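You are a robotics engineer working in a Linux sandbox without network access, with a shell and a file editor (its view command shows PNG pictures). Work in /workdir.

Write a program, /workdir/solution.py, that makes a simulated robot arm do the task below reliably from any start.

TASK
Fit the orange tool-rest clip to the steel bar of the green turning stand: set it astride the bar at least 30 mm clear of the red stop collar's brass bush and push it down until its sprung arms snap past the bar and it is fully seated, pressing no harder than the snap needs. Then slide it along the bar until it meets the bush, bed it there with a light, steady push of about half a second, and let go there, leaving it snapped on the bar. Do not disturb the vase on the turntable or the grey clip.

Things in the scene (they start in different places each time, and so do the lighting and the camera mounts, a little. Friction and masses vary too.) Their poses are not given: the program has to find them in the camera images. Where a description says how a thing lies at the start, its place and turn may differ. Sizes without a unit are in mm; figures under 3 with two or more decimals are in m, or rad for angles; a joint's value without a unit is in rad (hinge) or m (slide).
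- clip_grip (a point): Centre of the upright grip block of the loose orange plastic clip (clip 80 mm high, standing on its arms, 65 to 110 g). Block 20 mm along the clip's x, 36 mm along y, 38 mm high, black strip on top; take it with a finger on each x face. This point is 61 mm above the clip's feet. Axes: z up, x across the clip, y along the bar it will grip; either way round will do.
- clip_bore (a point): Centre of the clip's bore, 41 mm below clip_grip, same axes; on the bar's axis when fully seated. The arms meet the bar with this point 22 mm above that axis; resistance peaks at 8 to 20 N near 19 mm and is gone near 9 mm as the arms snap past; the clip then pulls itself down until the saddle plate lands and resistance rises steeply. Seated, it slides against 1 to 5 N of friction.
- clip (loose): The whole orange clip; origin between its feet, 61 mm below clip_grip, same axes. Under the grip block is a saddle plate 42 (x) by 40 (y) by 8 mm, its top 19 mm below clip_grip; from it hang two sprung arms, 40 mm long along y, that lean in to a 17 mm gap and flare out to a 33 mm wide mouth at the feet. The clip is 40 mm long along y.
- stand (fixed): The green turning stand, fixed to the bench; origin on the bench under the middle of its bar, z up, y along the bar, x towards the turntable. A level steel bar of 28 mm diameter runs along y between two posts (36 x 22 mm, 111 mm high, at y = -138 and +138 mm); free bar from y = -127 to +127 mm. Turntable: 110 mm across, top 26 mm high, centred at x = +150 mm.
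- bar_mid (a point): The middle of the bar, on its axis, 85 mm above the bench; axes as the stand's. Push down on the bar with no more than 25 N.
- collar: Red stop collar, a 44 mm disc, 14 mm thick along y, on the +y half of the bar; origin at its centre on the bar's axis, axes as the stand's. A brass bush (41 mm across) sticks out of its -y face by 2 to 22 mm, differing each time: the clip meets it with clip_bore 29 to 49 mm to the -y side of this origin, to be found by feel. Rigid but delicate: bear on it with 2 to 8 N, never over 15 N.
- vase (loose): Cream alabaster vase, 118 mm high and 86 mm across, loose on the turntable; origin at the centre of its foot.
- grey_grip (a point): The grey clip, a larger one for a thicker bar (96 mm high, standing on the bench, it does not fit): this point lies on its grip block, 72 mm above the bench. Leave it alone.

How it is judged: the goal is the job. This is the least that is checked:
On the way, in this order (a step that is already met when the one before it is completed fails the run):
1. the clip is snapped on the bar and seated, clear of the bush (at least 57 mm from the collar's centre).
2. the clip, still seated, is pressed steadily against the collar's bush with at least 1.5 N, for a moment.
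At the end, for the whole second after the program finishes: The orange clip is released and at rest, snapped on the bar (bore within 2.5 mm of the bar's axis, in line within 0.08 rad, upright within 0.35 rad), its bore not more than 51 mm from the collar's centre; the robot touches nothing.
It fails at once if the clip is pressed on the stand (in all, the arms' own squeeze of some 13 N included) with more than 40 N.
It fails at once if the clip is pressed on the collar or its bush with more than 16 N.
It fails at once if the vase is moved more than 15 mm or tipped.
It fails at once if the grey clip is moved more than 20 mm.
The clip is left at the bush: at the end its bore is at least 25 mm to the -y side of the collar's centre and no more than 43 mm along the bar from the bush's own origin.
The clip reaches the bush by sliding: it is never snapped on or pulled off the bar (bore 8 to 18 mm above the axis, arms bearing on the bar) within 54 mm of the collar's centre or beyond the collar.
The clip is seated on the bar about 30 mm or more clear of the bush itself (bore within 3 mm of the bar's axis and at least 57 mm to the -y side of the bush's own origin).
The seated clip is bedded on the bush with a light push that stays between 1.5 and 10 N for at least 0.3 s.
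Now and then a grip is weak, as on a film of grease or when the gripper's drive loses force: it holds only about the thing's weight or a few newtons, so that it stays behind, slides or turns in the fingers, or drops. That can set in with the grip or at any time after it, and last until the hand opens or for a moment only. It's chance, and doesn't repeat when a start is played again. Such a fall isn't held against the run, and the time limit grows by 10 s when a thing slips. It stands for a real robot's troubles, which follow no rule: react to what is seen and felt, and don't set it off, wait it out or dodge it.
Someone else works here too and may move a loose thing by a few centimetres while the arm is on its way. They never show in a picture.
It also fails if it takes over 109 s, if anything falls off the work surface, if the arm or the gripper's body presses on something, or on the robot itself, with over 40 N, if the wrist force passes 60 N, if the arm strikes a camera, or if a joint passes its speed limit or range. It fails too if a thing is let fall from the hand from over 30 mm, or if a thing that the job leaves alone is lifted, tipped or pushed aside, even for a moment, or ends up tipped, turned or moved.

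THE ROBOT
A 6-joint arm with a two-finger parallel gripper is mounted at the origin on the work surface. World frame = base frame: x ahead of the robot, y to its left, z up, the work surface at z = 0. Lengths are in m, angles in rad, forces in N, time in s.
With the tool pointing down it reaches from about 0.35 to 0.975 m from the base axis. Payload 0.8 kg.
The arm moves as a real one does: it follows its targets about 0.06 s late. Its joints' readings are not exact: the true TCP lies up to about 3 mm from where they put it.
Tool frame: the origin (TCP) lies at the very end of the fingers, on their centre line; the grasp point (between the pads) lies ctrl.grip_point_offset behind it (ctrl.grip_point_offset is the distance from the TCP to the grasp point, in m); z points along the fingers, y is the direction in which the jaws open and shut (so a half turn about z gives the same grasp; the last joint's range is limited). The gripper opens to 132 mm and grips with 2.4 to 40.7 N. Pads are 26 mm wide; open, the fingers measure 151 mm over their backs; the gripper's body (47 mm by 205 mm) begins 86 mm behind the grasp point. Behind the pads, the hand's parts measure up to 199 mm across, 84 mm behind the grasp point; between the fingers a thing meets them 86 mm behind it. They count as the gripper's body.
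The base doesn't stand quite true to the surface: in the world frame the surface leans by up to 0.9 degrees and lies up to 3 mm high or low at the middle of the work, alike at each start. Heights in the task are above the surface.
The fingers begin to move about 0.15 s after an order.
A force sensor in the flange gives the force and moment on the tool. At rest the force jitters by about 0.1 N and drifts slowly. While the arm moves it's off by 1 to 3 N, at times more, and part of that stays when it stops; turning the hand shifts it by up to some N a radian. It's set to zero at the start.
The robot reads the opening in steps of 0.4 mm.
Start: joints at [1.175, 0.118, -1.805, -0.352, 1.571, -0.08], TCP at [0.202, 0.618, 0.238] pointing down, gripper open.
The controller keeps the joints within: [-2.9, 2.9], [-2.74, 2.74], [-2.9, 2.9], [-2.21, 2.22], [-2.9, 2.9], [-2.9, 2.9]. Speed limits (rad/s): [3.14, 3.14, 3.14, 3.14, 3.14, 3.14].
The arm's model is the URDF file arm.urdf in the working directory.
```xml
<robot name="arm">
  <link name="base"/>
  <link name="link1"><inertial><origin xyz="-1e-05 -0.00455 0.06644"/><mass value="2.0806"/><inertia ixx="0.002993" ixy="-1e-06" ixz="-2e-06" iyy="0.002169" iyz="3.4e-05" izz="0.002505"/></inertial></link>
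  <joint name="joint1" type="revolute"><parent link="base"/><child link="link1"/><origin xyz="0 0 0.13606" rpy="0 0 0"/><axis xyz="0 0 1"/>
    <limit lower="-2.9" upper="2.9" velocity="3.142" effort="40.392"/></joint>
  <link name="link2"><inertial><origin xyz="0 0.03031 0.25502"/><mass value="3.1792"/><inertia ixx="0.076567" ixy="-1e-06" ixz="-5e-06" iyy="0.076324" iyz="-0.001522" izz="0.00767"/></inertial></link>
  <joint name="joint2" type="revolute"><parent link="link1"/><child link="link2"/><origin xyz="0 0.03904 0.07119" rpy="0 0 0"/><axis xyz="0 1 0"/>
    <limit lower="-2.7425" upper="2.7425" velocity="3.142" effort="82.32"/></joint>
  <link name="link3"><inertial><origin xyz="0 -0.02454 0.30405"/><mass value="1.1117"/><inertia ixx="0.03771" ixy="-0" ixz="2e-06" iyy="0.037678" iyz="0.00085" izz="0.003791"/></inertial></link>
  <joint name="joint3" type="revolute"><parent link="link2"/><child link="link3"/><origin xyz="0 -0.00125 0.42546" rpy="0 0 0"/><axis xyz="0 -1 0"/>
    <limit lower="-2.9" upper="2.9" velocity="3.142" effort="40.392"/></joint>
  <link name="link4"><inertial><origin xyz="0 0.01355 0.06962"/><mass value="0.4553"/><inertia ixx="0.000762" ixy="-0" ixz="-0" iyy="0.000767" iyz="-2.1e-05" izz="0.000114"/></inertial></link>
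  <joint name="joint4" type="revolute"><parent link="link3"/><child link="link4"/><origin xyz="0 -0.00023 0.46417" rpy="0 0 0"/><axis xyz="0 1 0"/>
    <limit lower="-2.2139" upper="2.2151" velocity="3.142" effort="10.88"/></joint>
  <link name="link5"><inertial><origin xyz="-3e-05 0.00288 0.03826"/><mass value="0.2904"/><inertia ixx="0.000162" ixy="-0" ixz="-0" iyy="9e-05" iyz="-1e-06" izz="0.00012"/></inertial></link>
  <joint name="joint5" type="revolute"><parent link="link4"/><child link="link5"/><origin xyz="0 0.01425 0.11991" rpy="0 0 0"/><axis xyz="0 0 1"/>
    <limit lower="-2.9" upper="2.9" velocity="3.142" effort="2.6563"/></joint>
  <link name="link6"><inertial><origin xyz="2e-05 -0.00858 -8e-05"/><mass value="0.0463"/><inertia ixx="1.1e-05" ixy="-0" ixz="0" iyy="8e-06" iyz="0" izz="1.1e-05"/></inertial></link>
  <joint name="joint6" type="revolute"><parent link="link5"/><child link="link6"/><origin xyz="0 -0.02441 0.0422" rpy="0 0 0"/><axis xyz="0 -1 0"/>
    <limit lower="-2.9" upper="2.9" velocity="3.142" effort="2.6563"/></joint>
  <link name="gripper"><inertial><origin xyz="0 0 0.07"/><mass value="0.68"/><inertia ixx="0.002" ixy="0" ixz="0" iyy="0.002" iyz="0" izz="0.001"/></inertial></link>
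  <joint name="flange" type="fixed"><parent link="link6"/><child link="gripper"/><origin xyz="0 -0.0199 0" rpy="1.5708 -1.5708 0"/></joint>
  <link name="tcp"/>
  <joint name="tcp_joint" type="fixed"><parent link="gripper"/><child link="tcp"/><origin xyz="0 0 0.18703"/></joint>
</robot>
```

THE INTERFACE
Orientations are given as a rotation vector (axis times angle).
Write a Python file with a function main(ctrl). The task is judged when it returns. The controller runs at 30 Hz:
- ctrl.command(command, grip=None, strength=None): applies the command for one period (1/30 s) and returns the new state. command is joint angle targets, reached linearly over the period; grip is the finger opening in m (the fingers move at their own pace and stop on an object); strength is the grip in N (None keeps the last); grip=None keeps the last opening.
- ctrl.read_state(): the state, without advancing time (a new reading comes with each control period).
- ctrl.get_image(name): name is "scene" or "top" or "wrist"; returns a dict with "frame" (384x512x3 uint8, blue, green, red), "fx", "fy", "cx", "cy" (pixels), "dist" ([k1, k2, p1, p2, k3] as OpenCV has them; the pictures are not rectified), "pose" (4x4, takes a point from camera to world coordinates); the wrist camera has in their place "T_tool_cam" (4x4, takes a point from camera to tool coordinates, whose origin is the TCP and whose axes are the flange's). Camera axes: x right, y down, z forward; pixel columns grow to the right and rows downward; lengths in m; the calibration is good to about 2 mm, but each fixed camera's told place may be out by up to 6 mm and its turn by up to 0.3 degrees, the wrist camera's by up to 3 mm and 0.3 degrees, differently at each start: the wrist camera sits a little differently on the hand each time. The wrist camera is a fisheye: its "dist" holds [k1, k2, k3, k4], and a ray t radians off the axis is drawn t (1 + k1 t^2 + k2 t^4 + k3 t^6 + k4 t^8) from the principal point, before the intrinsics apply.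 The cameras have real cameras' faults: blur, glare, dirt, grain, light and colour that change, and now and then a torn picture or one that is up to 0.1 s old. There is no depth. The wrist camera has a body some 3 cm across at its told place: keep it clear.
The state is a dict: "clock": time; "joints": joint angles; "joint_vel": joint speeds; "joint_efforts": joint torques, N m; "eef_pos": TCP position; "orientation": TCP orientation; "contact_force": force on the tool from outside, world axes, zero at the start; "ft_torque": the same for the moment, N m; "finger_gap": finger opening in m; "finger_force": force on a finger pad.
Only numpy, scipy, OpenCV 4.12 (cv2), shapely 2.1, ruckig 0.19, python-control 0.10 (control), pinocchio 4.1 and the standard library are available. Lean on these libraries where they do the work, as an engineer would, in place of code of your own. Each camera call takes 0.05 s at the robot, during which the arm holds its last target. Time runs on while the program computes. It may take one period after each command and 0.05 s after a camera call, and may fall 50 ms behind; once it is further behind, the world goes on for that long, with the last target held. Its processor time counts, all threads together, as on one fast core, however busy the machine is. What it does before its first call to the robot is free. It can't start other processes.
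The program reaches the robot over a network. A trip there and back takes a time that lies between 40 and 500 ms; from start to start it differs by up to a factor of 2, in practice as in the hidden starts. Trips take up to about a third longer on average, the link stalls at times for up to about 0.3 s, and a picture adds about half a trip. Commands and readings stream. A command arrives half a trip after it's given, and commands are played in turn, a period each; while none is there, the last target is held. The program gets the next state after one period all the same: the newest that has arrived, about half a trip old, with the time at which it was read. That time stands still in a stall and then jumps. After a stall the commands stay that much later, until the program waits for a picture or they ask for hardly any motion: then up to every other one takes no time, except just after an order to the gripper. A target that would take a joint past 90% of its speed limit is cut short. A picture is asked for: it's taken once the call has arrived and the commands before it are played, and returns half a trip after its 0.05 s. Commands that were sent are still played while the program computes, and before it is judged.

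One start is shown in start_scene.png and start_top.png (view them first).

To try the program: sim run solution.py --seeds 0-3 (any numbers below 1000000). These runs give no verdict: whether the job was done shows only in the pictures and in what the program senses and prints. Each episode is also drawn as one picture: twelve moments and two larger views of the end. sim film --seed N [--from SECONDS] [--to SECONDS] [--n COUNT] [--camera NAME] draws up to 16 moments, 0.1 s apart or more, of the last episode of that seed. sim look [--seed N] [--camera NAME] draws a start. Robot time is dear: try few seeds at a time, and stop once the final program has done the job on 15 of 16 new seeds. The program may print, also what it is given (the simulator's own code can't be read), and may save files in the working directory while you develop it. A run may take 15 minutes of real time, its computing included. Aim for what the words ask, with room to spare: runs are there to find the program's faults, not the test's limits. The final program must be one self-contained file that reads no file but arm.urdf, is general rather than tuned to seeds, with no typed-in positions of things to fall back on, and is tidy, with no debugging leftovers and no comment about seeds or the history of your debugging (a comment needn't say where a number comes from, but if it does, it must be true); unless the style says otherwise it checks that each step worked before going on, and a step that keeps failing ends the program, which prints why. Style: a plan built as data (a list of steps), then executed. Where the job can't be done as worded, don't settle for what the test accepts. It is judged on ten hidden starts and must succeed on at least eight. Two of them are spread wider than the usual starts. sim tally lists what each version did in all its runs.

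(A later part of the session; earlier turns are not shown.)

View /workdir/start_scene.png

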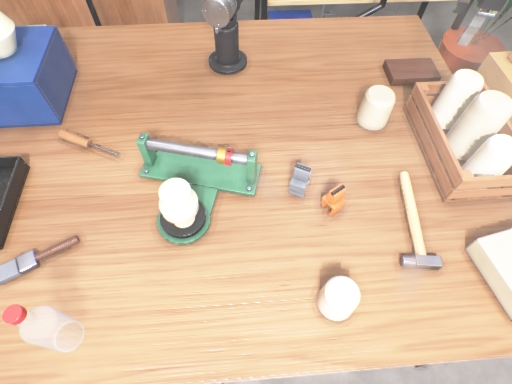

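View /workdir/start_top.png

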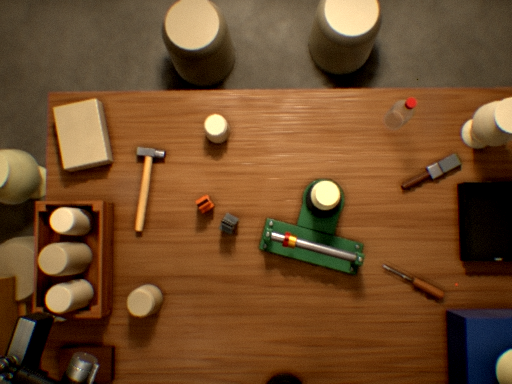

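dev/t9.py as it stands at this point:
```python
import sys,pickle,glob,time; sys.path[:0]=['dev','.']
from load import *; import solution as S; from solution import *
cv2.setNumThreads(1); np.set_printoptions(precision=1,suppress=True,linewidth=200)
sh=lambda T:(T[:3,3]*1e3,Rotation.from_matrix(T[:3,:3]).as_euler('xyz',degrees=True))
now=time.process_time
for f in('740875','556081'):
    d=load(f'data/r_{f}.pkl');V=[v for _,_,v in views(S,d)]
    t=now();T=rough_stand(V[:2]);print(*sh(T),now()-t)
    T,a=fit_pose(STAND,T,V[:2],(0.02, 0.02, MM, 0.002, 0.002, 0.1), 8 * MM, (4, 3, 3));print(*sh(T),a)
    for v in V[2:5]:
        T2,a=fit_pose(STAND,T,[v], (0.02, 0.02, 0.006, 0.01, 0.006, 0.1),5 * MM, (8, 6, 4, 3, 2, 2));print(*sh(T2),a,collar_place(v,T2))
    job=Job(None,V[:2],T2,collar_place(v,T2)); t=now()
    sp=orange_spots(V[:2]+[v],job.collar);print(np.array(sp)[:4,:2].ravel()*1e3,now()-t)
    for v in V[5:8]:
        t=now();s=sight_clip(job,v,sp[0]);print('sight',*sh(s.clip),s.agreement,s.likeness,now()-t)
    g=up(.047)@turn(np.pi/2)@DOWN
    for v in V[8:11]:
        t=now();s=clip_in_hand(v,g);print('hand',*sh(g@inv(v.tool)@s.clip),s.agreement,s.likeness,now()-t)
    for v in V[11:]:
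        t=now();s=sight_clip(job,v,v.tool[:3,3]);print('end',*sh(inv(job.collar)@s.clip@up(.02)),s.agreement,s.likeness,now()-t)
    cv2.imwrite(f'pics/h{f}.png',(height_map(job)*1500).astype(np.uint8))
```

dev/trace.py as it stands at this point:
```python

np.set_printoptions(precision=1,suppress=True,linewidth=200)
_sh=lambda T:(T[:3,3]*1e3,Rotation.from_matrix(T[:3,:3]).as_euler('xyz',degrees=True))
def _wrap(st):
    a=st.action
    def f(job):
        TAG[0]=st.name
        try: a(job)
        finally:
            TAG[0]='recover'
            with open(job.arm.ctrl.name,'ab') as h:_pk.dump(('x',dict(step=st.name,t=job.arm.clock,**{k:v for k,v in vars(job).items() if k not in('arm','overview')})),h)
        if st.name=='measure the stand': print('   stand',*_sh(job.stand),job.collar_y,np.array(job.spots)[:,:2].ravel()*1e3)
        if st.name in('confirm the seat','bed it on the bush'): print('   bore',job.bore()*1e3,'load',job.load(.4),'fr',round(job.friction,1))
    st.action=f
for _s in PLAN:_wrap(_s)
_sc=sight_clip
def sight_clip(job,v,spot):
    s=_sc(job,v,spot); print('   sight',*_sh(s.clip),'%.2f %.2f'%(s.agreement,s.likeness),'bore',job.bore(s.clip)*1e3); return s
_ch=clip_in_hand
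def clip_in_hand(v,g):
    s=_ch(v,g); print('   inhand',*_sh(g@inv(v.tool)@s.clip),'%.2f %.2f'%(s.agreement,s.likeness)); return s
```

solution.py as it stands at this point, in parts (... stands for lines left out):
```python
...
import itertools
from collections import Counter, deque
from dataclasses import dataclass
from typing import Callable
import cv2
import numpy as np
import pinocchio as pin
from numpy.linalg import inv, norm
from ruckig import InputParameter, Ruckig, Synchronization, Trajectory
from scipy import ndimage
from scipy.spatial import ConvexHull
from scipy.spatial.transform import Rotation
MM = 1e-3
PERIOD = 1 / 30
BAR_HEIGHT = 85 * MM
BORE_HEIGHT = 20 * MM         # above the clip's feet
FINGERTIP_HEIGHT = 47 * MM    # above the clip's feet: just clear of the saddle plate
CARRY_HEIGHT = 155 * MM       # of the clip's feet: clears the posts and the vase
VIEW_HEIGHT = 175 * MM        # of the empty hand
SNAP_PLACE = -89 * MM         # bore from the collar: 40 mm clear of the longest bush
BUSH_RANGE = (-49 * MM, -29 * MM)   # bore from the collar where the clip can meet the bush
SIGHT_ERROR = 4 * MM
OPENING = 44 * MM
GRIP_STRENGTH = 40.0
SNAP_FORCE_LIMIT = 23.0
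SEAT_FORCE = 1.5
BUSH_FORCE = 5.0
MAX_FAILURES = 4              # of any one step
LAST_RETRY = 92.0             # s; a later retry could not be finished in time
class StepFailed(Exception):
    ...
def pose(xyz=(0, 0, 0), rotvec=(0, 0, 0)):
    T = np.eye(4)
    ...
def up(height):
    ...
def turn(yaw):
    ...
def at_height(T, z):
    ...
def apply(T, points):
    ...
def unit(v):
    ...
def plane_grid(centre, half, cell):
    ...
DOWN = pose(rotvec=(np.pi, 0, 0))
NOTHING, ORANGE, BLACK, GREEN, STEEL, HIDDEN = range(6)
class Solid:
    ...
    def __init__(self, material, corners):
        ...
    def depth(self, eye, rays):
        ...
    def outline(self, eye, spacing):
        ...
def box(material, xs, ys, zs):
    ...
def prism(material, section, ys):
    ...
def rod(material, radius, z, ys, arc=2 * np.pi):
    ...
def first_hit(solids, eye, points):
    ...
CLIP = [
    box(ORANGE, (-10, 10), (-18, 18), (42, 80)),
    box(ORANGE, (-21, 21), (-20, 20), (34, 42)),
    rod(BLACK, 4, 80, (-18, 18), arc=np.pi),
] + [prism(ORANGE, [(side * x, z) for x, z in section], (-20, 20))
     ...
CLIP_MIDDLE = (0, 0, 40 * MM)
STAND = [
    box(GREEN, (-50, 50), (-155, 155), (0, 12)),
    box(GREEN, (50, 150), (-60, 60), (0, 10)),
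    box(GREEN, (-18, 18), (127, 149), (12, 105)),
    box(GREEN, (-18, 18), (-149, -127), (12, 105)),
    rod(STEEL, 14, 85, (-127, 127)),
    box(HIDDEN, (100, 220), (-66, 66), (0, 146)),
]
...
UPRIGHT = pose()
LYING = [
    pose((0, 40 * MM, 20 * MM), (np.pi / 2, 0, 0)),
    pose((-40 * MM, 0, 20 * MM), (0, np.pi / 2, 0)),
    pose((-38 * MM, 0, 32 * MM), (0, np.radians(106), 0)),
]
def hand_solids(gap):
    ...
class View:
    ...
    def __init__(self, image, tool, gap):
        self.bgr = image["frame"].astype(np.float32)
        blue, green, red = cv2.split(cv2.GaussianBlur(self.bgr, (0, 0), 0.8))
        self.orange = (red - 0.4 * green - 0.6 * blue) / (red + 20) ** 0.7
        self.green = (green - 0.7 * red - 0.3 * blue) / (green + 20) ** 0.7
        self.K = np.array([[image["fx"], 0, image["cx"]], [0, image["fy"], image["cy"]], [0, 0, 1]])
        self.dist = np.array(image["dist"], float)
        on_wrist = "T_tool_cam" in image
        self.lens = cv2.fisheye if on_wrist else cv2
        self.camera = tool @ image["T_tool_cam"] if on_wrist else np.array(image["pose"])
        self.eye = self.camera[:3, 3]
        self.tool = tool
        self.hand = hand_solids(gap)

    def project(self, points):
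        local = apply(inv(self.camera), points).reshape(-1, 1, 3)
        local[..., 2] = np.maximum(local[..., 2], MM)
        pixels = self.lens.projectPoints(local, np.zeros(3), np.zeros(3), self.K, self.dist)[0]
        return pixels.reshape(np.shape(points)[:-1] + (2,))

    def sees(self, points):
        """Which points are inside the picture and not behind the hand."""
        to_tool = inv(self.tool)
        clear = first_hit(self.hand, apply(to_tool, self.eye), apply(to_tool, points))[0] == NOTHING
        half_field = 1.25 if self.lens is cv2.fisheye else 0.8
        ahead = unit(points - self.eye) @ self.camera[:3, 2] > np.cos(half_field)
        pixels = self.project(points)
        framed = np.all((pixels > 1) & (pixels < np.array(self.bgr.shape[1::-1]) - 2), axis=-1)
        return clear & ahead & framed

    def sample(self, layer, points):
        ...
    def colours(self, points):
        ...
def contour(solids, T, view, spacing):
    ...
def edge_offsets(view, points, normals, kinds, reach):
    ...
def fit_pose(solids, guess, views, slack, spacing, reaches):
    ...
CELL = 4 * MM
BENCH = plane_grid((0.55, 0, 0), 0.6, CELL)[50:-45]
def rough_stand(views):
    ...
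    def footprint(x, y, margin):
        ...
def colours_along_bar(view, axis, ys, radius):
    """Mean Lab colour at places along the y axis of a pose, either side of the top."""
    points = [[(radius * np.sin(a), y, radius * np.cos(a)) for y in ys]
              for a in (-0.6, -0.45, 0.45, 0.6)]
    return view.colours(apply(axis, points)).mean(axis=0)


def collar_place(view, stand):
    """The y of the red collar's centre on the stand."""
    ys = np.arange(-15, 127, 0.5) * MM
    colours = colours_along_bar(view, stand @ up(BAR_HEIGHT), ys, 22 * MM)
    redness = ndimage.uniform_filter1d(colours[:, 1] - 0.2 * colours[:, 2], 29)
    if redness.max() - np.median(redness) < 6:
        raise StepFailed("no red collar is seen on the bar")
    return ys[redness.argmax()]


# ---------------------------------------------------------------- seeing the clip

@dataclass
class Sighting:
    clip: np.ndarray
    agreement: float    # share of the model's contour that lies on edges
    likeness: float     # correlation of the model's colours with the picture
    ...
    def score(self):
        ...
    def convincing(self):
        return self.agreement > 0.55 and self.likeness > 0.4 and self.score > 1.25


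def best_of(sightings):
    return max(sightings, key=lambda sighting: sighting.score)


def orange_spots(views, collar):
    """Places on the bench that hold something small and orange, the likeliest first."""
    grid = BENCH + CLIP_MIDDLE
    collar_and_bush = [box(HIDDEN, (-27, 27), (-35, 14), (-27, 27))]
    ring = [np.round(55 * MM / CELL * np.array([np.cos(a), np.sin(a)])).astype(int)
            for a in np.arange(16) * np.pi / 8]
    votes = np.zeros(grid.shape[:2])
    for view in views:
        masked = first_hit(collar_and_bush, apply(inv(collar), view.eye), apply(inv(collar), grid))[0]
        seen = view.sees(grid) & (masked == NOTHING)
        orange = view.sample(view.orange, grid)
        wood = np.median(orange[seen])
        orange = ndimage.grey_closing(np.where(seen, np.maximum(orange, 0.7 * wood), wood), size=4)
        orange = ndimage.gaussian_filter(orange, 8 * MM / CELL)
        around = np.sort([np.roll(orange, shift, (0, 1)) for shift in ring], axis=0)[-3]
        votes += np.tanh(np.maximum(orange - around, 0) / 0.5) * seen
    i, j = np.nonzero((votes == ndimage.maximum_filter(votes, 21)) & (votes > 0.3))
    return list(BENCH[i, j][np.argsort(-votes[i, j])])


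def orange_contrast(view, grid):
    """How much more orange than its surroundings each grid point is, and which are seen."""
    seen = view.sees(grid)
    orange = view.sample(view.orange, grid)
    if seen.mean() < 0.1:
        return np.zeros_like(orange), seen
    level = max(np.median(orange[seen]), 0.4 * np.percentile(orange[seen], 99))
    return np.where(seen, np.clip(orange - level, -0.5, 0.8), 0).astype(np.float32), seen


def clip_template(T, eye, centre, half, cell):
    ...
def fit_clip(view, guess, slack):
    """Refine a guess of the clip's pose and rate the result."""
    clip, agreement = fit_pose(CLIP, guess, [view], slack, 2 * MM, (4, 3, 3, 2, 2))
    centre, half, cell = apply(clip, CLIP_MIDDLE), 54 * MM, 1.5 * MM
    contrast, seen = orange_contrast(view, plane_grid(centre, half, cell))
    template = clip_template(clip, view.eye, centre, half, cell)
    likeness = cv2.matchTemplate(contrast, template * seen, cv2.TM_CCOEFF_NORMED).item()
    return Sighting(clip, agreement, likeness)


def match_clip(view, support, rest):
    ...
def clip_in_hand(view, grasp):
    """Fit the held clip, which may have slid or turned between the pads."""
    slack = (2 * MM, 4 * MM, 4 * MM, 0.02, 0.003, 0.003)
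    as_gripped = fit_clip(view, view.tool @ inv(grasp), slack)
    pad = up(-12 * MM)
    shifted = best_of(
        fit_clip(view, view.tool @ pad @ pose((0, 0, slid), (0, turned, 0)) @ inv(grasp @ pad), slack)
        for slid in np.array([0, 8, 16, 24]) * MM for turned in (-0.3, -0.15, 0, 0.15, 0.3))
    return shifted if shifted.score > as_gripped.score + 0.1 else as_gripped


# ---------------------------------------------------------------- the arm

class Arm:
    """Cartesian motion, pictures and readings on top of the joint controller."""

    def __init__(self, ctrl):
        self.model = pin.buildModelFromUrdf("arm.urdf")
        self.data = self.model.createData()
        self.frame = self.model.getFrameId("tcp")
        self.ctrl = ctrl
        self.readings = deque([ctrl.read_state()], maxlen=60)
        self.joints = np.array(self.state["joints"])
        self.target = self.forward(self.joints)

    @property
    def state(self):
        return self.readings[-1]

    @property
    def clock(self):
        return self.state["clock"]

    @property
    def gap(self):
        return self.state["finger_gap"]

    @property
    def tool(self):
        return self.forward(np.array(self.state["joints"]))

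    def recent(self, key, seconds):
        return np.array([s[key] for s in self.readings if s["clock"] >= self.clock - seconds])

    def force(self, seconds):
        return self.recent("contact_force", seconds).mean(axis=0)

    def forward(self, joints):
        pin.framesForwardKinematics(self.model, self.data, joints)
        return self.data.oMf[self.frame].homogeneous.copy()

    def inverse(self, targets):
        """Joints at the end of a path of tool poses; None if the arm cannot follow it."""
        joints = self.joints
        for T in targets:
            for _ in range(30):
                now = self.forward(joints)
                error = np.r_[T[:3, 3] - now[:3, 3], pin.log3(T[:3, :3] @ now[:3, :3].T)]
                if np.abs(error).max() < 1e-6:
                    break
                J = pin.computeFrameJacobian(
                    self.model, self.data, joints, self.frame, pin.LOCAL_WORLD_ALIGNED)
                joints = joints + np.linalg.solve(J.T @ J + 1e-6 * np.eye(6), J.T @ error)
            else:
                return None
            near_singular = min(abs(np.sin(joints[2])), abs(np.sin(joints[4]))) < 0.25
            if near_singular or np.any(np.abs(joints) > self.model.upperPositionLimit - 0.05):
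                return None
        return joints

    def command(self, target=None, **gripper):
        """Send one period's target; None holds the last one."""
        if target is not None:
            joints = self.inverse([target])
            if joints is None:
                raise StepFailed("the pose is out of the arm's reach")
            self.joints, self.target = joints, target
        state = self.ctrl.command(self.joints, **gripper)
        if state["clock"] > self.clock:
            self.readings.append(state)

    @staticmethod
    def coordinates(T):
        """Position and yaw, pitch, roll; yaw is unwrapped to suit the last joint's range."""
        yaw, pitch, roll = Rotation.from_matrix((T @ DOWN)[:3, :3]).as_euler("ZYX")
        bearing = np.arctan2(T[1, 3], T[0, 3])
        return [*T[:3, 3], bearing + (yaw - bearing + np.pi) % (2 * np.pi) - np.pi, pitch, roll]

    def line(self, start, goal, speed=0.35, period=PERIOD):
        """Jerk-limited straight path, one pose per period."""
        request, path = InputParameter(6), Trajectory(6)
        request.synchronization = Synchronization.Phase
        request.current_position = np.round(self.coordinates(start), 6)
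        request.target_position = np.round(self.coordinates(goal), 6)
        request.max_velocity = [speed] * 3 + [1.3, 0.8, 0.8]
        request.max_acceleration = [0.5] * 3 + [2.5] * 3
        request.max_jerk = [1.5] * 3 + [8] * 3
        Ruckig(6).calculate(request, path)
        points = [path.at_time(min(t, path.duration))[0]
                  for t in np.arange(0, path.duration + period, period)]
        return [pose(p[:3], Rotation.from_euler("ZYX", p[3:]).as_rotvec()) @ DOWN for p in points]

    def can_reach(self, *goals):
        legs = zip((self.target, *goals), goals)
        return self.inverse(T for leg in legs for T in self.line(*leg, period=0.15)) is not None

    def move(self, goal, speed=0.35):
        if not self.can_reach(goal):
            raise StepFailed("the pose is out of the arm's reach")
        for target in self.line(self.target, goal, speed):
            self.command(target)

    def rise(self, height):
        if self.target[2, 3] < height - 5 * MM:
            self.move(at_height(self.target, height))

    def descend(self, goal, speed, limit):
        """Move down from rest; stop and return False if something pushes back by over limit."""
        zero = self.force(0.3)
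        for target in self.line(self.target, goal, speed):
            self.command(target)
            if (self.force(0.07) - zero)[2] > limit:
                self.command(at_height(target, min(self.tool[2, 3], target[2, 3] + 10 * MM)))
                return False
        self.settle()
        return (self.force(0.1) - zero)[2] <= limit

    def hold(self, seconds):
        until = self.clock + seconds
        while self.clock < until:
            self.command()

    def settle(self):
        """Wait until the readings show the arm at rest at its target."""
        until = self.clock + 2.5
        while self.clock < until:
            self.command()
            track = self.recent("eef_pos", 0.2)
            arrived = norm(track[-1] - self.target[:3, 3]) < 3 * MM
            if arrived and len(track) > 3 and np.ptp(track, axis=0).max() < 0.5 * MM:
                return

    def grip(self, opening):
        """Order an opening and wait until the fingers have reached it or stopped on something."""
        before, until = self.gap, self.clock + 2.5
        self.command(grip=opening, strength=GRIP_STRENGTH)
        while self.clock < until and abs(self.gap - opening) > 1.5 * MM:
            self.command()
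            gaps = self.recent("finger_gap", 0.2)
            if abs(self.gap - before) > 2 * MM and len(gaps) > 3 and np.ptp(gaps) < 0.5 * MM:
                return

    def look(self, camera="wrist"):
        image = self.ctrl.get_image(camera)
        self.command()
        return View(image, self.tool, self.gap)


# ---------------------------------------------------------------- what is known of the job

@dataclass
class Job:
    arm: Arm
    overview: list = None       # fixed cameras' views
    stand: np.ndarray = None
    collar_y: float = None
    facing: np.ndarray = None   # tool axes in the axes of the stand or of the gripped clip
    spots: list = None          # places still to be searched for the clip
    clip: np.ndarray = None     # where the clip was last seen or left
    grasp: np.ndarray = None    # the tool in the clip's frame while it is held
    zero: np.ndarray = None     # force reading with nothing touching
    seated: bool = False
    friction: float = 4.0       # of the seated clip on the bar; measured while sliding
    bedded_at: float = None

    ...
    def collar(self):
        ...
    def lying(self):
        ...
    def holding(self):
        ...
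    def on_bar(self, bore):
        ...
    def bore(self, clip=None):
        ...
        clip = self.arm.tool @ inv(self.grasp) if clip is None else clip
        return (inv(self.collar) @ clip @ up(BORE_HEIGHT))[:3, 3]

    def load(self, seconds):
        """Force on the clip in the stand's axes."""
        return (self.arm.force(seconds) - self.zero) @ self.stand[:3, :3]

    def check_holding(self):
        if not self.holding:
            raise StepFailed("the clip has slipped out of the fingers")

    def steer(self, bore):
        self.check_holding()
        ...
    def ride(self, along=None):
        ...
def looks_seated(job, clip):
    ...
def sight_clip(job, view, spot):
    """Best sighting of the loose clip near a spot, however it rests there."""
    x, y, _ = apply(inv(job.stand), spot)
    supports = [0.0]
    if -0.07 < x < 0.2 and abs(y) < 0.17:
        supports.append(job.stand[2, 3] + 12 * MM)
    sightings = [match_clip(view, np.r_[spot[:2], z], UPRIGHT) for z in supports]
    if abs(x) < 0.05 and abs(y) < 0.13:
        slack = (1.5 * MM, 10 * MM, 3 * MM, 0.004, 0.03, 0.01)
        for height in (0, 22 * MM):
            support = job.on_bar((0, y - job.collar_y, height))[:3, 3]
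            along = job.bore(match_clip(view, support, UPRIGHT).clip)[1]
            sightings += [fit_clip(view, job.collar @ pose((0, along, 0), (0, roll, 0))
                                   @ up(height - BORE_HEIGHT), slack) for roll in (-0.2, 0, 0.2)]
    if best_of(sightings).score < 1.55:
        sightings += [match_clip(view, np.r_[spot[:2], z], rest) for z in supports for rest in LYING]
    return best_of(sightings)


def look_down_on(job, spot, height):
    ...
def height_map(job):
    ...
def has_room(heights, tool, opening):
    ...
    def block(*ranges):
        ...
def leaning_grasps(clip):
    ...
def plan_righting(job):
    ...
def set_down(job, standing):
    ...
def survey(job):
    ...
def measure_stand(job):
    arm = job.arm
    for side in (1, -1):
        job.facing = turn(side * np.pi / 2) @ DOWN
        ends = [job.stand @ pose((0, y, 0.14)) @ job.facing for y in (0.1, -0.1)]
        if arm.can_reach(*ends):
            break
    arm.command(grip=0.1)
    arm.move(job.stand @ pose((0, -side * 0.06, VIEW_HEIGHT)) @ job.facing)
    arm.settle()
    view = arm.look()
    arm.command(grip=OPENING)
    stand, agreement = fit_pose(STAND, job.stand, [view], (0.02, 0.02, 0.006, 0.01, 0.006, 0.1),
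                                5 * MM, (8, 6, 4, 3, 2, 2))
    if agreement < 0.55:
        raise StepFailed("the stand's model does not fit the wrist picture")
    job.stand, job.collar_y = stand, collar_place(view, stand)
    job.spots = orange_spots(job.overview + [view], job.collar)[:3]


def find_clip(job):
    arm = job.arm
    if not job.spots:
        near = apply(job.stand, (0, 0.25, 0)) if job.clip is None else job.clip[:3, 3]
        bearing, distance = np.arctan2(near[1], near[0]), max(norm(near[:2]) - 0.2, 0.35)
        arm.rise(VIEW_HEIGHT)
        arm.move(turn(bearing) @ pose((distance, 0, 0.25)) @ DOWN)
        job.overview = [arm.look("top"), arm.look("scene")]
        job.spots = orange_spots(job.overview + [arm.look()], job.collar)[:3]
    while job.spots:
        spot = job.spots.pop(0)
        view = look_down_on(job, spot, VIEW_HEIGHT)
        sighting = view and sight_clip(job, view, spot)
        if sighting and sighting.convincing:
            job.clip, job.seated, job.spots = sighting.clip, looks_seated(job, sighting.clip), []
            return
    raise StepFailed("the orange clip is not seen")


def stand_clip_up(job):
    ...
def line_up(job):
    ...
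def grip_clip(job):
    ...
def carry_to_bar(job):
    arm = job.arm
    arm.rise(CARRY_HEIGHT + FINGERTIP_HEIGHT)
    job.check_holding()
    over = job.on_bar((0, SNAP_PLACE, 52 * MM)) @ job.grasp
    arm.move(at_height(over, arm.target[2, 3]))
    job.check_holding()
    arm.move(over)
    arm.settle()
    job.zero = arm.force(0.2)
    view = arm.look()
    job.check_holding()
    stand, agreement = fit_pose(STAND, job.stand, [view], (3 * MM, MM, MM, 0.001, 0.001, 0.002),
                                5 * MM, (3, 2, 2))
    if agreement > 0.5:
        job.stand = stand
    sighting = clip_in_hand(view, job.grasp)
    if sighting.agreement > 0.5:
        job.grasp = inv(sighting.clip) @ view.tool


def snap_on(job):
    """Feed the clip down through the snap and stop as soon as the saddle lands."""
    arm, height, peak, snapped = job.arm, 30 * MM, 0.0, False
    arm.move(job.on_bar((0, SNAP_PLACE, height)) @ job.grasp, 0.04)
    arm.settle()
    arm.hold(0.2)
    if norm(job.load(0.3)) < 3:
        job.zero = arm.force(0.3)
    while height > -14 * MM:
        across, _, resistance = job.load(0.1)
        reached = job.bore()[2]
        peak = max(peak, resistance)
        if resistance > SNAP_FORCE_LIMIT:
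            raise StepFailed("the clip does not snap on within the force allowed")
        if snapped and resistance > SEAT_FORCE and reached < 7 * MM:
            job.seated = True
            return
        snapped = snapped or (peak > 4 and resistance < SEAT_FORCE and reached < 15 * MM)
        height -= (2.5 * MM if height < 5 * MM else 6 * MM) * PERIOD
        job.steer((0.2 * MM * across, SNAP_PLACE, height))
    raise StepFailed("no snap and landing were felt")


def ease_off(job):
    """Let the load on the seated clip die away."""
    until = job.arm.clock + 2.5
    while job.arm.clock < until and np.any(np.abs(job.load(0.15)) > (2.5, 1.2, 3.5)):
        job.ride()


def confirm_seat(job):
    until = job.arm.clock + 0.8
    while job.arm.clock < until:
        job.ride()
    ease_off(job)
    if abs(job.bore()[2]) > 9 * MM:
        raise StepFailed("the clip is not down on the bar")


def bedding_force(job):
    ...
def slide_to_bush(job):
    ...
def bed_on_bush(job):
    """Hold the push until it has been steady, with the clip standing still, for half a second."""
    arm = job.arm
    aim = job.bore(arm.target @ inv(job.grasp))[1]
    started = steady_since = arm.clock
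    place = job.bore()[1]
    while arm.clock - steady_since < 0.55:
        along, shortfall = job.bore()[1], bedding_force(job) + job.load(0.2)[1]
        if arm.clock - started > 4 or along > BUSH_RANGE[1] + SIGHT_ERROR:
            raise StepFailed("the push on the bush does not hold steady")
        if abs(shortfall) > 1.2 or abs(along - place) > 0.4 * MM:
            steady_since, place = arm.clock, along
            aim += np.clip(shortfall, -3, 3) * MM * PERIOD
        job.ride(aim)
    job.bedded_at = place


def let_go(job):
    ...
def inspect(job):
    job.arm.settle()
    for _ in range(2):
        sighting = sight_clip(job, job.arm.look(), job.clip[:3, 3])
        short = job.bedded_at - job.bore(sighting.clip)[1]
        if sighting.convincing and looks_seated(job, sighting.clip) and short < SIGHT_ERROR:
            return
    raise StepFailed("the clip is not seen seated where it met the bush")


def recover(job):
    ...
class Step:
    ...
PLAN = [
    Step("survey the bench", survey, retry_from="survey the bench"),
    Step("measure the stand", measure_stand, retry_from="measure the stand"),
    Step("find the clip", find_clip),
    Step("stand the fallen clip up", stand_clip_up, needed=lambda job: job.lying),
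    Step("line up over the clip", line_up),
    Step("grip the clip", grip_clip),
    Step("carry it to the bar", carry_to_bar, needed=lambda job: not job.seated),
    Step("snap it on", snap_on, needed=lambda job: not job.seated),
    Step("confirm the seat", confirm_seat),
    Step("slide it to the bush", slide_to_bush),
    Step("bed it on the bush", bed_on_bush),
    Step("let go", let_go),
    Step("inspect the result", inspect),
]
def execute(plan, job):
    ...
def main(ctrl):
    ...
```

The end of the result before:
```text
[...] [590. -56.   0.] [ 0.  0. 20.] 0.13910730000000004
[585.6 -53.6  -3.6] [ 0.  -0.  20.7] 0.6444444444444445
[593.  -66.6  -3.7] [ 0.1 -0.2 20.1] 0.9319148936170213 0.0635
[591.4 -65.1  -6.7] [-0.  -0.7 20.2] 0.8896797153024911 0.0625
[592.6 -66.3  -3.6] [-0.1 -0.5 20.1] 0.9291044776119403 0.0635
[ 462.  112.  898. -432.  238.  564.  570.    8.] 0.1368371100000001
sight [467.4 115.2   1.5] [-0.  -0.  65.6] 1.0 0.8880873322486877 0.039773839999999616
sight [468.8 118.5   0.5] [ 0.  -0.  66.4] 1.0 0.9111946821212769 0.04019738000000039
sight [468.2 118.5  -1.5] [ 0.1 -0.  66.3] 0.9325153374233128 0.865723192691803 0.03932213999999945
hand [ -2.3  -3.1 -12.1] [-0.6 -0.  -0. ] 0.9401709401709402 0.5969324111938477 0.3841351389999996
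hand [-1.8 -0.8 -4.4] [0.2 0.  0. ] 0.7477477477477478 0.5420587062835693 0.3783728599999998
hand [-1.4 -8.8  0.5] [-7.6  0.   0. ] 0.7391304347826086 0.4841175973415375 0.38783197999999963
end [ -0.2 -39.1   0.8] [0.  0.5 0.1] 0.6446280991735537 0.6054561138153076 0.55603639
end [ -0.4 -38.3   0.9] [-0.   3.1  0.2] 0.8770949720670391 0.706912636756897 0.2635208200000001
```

```bash
cd /workdir; cat > dev/ed.py <<'E'
import re
def edit(pairs,f='/workdir/solution.py'):
    s=open(f).read()
    for a,b in pairs:
        if isinstance(a,tuple):
            i=s.index(a[0]); j=s.index(a[1],i+1); s=s[:i]+b+s[j:]
        else:
            assert s.count(a)==1,(s.count(a),a); s=s.replace(a,b)
    open(f,'w').write(s)
E
cat > dev/e1.py <<'E'
from ed import edit
edit([
("        self.hand = hand_solids(gap)\n","        self.masks = [(tool, hand_solids(gap))]\n"),
(('    def sees(self, points):','        half_field'),'''    def sees(self, points):
        """Which points are inside the picture and not in line with a masked thing."""
        clear = np.all([first_hit(solids, apply(inv(T), self.eye), apply(inv(T), points))[0] == NOTHING
                        for T, solids in self.masks], axis=0)
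'''),
(('def collar_place','# ---------------------------------------------------------------- seeing the clip'),'''def collar_and_bush(view, stand):
    """The y of the red collar's centre on the stand, and how far the bush seems to stick out."""
    ys = np.arange(-15, 127, 0.5) * MM
    colours = colours_along_bar(view, stand @ up(BAR_HEIGHT), ys, 22 * MM)
    redness = ndimage.uniform_filter1d(colours[:, 1] - 0.2 * colours[:, 2], 29)
    if redness.max() - np.median(redness) < 6:
        raise StepFailed("no red collar is seen on the bar")
    collar_y = ys[redness.argmax()]
    lengths = np.arange(-2, 28, 0.5) * MM
    colours = colours_along_bar(view, stand @ up(BAR_HEIGHT), collar_y - 7 * MM - lengths, 17 * MM)
    fading = ndimage.gaussian_filter1d(colours[:, 2], 2, order=1)
    return collar_y, float(np.clip(lengths[fading.argmin()], 2 * MM, 22 * MM))


'''),
(('def orange_spots','def orange_contrast'),'''def orange_spots(views):
    """Places on the bench where the views agree on something small and orange, the best first."""
    grid = BENCH + CLIP_MIDDLE
    ring = [np.round(50 * MM / CELL * np.array([np.cos(a), np.sin(a)])).astype(int)
            for a in np.arange(16) * np.pi / 8]
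    votes = np.zeros(grid.shape[:2])
    for view in views:
        seen = view.sees(grid)
        orange = view.sample(view.orange, grid)
        wood = np.median(orange[seen])
        orange = np.maximum(np.where(seen, orange, 0), 0.8 * wood)
        orange = ndimage.gaussian_filter(ndimage.grey_closing(orange, size=4), 8 * MM / CELL)
        around = np.sort([np.roll(orange, shift, (0, 1)) for shift in ring], axis=0)[-4]
        votes += seen * np.log(0.4 + np.clip(orange - around, 0, 0.6) / 0.1)
    i, j = np.nonzero((votes == ndimage.maximum_filter(votes, 21)) & (votes > 0.5))
    spots = []
    for spot in BENCH[i, j][np.argsort(-votes[i, j])]:
        if all(norm(spot - other) > 50 * MM for other in spots):
            spots.append(spot)
    return spots[:3]


'''),
('''    likeness = cv2.matchTemplate(contrast, template * seen, cv2.TM_CCOEFF_NORMED).item()
    return Sighting(clip, agreement, likeness)
''','''    near = seen & ndimage.maximum_filter(template > 0.5, 13)
    if near.sum() < 200 or np.ptp(contrast[near]) == 0 or np.ptp(template[near]) == 0:
        return Sighting(clip, 0.0, 0.0)
    return Sighting(clip, agreement, np.corrcoef(contrast[near], template[near])[0, 1])
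'''),
("    collar_y: float = None\n","    collar_y: float = None\n    bush_length: float = None   # as seen; the contact itself is found by feel\n"),
('''    def check_holding(self):''','''    def masked(self, view):
        """The view without the collar and the bush, whose colours are close to the clip's."""
        parts = [rod(HIDDEN, 24, 0, (-7 - self.bush_length / MM, 9))]
        view.masks[1:] = [(self.collar, parts)]
        return view

    def check_holding(self):'''),
('''    x, y, _ = apply(inv(job.stand), spot)
''','''    view = job.masked(view)
    x, y, _ = apply(inv(job.stand), spot)
'''),
('''    job.stand, job.collar_y = stand, collar_place(view, stand)
    job.spots = orange_spots(job.overview + [view], job.collar)[:3]
''','''    job.stand = stand
    job.collar_y, job.bush_length = collar_and_bush(view, stand)
    job.spots = orange_spots(map(job.masked, job.overview + [view]))
'''),
("orange_spots(job.overview + [arm.look()], job.collar)[:3]","orange_spots(map(job.masked, job.overview + [arm.look()]))"),
(('def snap_on','def ease_off'),'''def snap_on(job):
    """Feed the clip down through the snap and stop as soon as the saddle lands."""
    arm, height = job.arm, 31 * MM
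    arm.move(job.on_bar((0, SNAP_PLACE, height)) @ job.grasp, 0.04)
    arm.settle()
    arm.hold(0.2)
    if norm(job.load(0.3)) < 3:
        job.zero = arm.force(0.3)
    peak, peak_height = 0.0, height
    # A weak grip lets the fingers slide down to the saddle before they push.
    lowest = FINGERTIP_HEIGHT - job.grasp[2, 3] - 15 * MM
    while height > lowest:
        across, _, resistance = job.load(0.1)
        reached = job.bore()[2]
        stopped = np.ptp(arm.recent("eef_pos", 0.2)[:, 2]) < 0.4 * MM
        if peak > 4 and peak_height - reached > 13 * MM and resistance > SEAT_FORCE and stopped:
            job.grasp, job.seated = up(reached) @ job.grasp, True
            return
        if resistance > SNAP_FORCE_LIMIT:
            raise StepFailed("the clip does not snap on within the force allowed")
        if resistance > peak + 0.5:
            peak, peak_height = resistance, reached
        height -= (2.5 * MM if height < 5 * MM else 6 * MM) * PERIOD
        job.steer((0.2 * MM * across, SNAP_PLACE, height))
    raise StepFailed("no snap and landing were felt")


'''),
('''    if abs(job.bore()[2]) > 9 * MM:
        raise StepFailed("the clip is not down on the bar")
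''','''    x, _, z = job.bore()
    if abs(x) > 8 * MM or z > 3 * MM:
        raise StepFailed("the clip does not stay down on the bar")
'''),
('''        short = job.bedded_at - job.bore(sighting.clip)[1]
''','''        short = -27 * MM - job.bush_length - job.bore(sighting.clip)[1]
'''),
("seated where it met the bush","seated against the bush"),
("    job.bedded_at = place\n",""),("    bedded_at: float = None\n",""),
])
E
python3 dev/e1.py; sed -i 's/collar_place(v,T2))$/collar_and_bush(v,T2))/; s/T2,collar_place(v,T2))/T2,*collar_and_bush(v,T2))/; s/orange_spots(V\[:2\]+\[v\],job.collar)/orange_spots(map(job.masked,V[:2]+[v]))/' dev/t9.py; sed -i 's/job.collar_y,np/round(job.collar_y,4),job.bush_length,np/' dev/trace.py; OMP_NUM_THREADS=1 python3 dev/t9.py
cat > dev/go.sh <<'E'
cd /workdir; cat solution.py $2 dev/log.py dev/trace.py > dev/traced.py; sim run dev/traced.py --seeds $1
E
```

```text
[ 486. -160.    0.] [  0.   0. -20.] 0.17902799000000003
[ 484.9 -157.8    2.5] [  0.    0.  -22.2] 0.6481481481481481
[ 483.  -163.5   -3.9] [  0.    0.  -22.6] 0.9033613445378151 (np.float64(0.08700000000000001), 0.021)
[ 482.7 -161.9   -5.5] [ -0.1  -0.5 -22.5] 0.8556338028169014 (np.float64(0.08650000000000001), 0.021)
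[ 483.  -162.7   -4. ] [  0.   -0.2 -22.6] 0.9452554744525548 (np.float64(0.08650000000000001), 0.021)
[ 298. -436.  658.  160.  374.  572.] 0.21697959
sight [ 248. -486.    0.] [  0.   0. 171.] 0.0 0.0 0.15604629999999997
sight [ 248. -486.    0.] [  0.   0. 171.] 0.0 0.0 0.15231801999999983
sight [ 248. -486.    0.] [  0.   0. 171.] 0.0 0.0 0.15280975899999993
hand [ 1.2 -0.7  1.4] [-0.4 -0.  -0. ] 0.9591836734693877 0.8324579330583716 0.4018912800000001
hand [ 1.1 -0.1  2.4] [-0.3 -0.  -0. ] 0.7040816326530612 0.8335539166403101 0.40650030999999975
hand [1.2 0.  4. ] [ 0.1 -0.  -0. ] 0.5151515151515151 0.7214423926651271 0.4040339300000002
end [ -1.3 -48.2   0.4] [ 0.  -0.4  0.1] 1.0 0.9003219236750808 0.2899201699999998
end [ -0.  -47.9   2.7] [ 0.  -0.6  0.1] 0.9927007299270073 0.8803684551011028 0.30677832999999977
[590. -56.   0.] [ 0.  0. 20.] 0.1432316899999999
[585.6 -53.6  -3.6] [ 0.  -0.  20.7] 0.6444444444444445
[593.  -66.6  -3.7] [ 0.1 -0.2 20.1] 0.9319148936170213 (np.float64(0.0635), 0.011)
[591.4 -65.1  -6.7] [-0.  -0.7 20.2] 0.8896797153024911 (np.float64(0.0625), 0.0105)
[592.6 -66.3  -3.6] [-0.1 -0.5 20.1] 0.9291044776119403 (np.float64(0.0635), 0.0105)
[454. 112. 234. 572. 550.   0.] 0.17900283999999989
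sight [467.4 115.2   1.4] [-0.  -0.  65.6] 1.0 0.9800361679266539 0.045453939999999804
sight [468.8 118.5   0.5] [ 0.  -0.  66.4] 1.0 0.9625295645377396 0.044349020000000294
sight [468.2 118.5  -1.5] [ 0.1 -0.  66.4] 0.9386503067484663 0.9067122056185297 0.043408830000000176
hand [ -2.3  -3.1 -12.1] [-0.6 -0.  -0. ] 0.9401709401709402 0.8447368496619614 0.39527877999999994
hand [-1.8 -0.8 -4.4] [0.2 0.  0. ] 0.7477477477477478 0.8165156846377882 0.4142097600000003
hand [-1.4 -8.8  0.5] [-7.6  0.   0. ] 0.7391304347826086 0.6963794470990485 0.4090788189999994
end [ -0.1 -38.5   0.4] [-0.   0.4  0. ] 0.9333333333333333 0.8777531859899074 0.28796194000000064
end [ -0.4 -38.2   0.7] [-0.   3.2  0.1] 1.0 0.9251109370688055 0.30607340999999977
```

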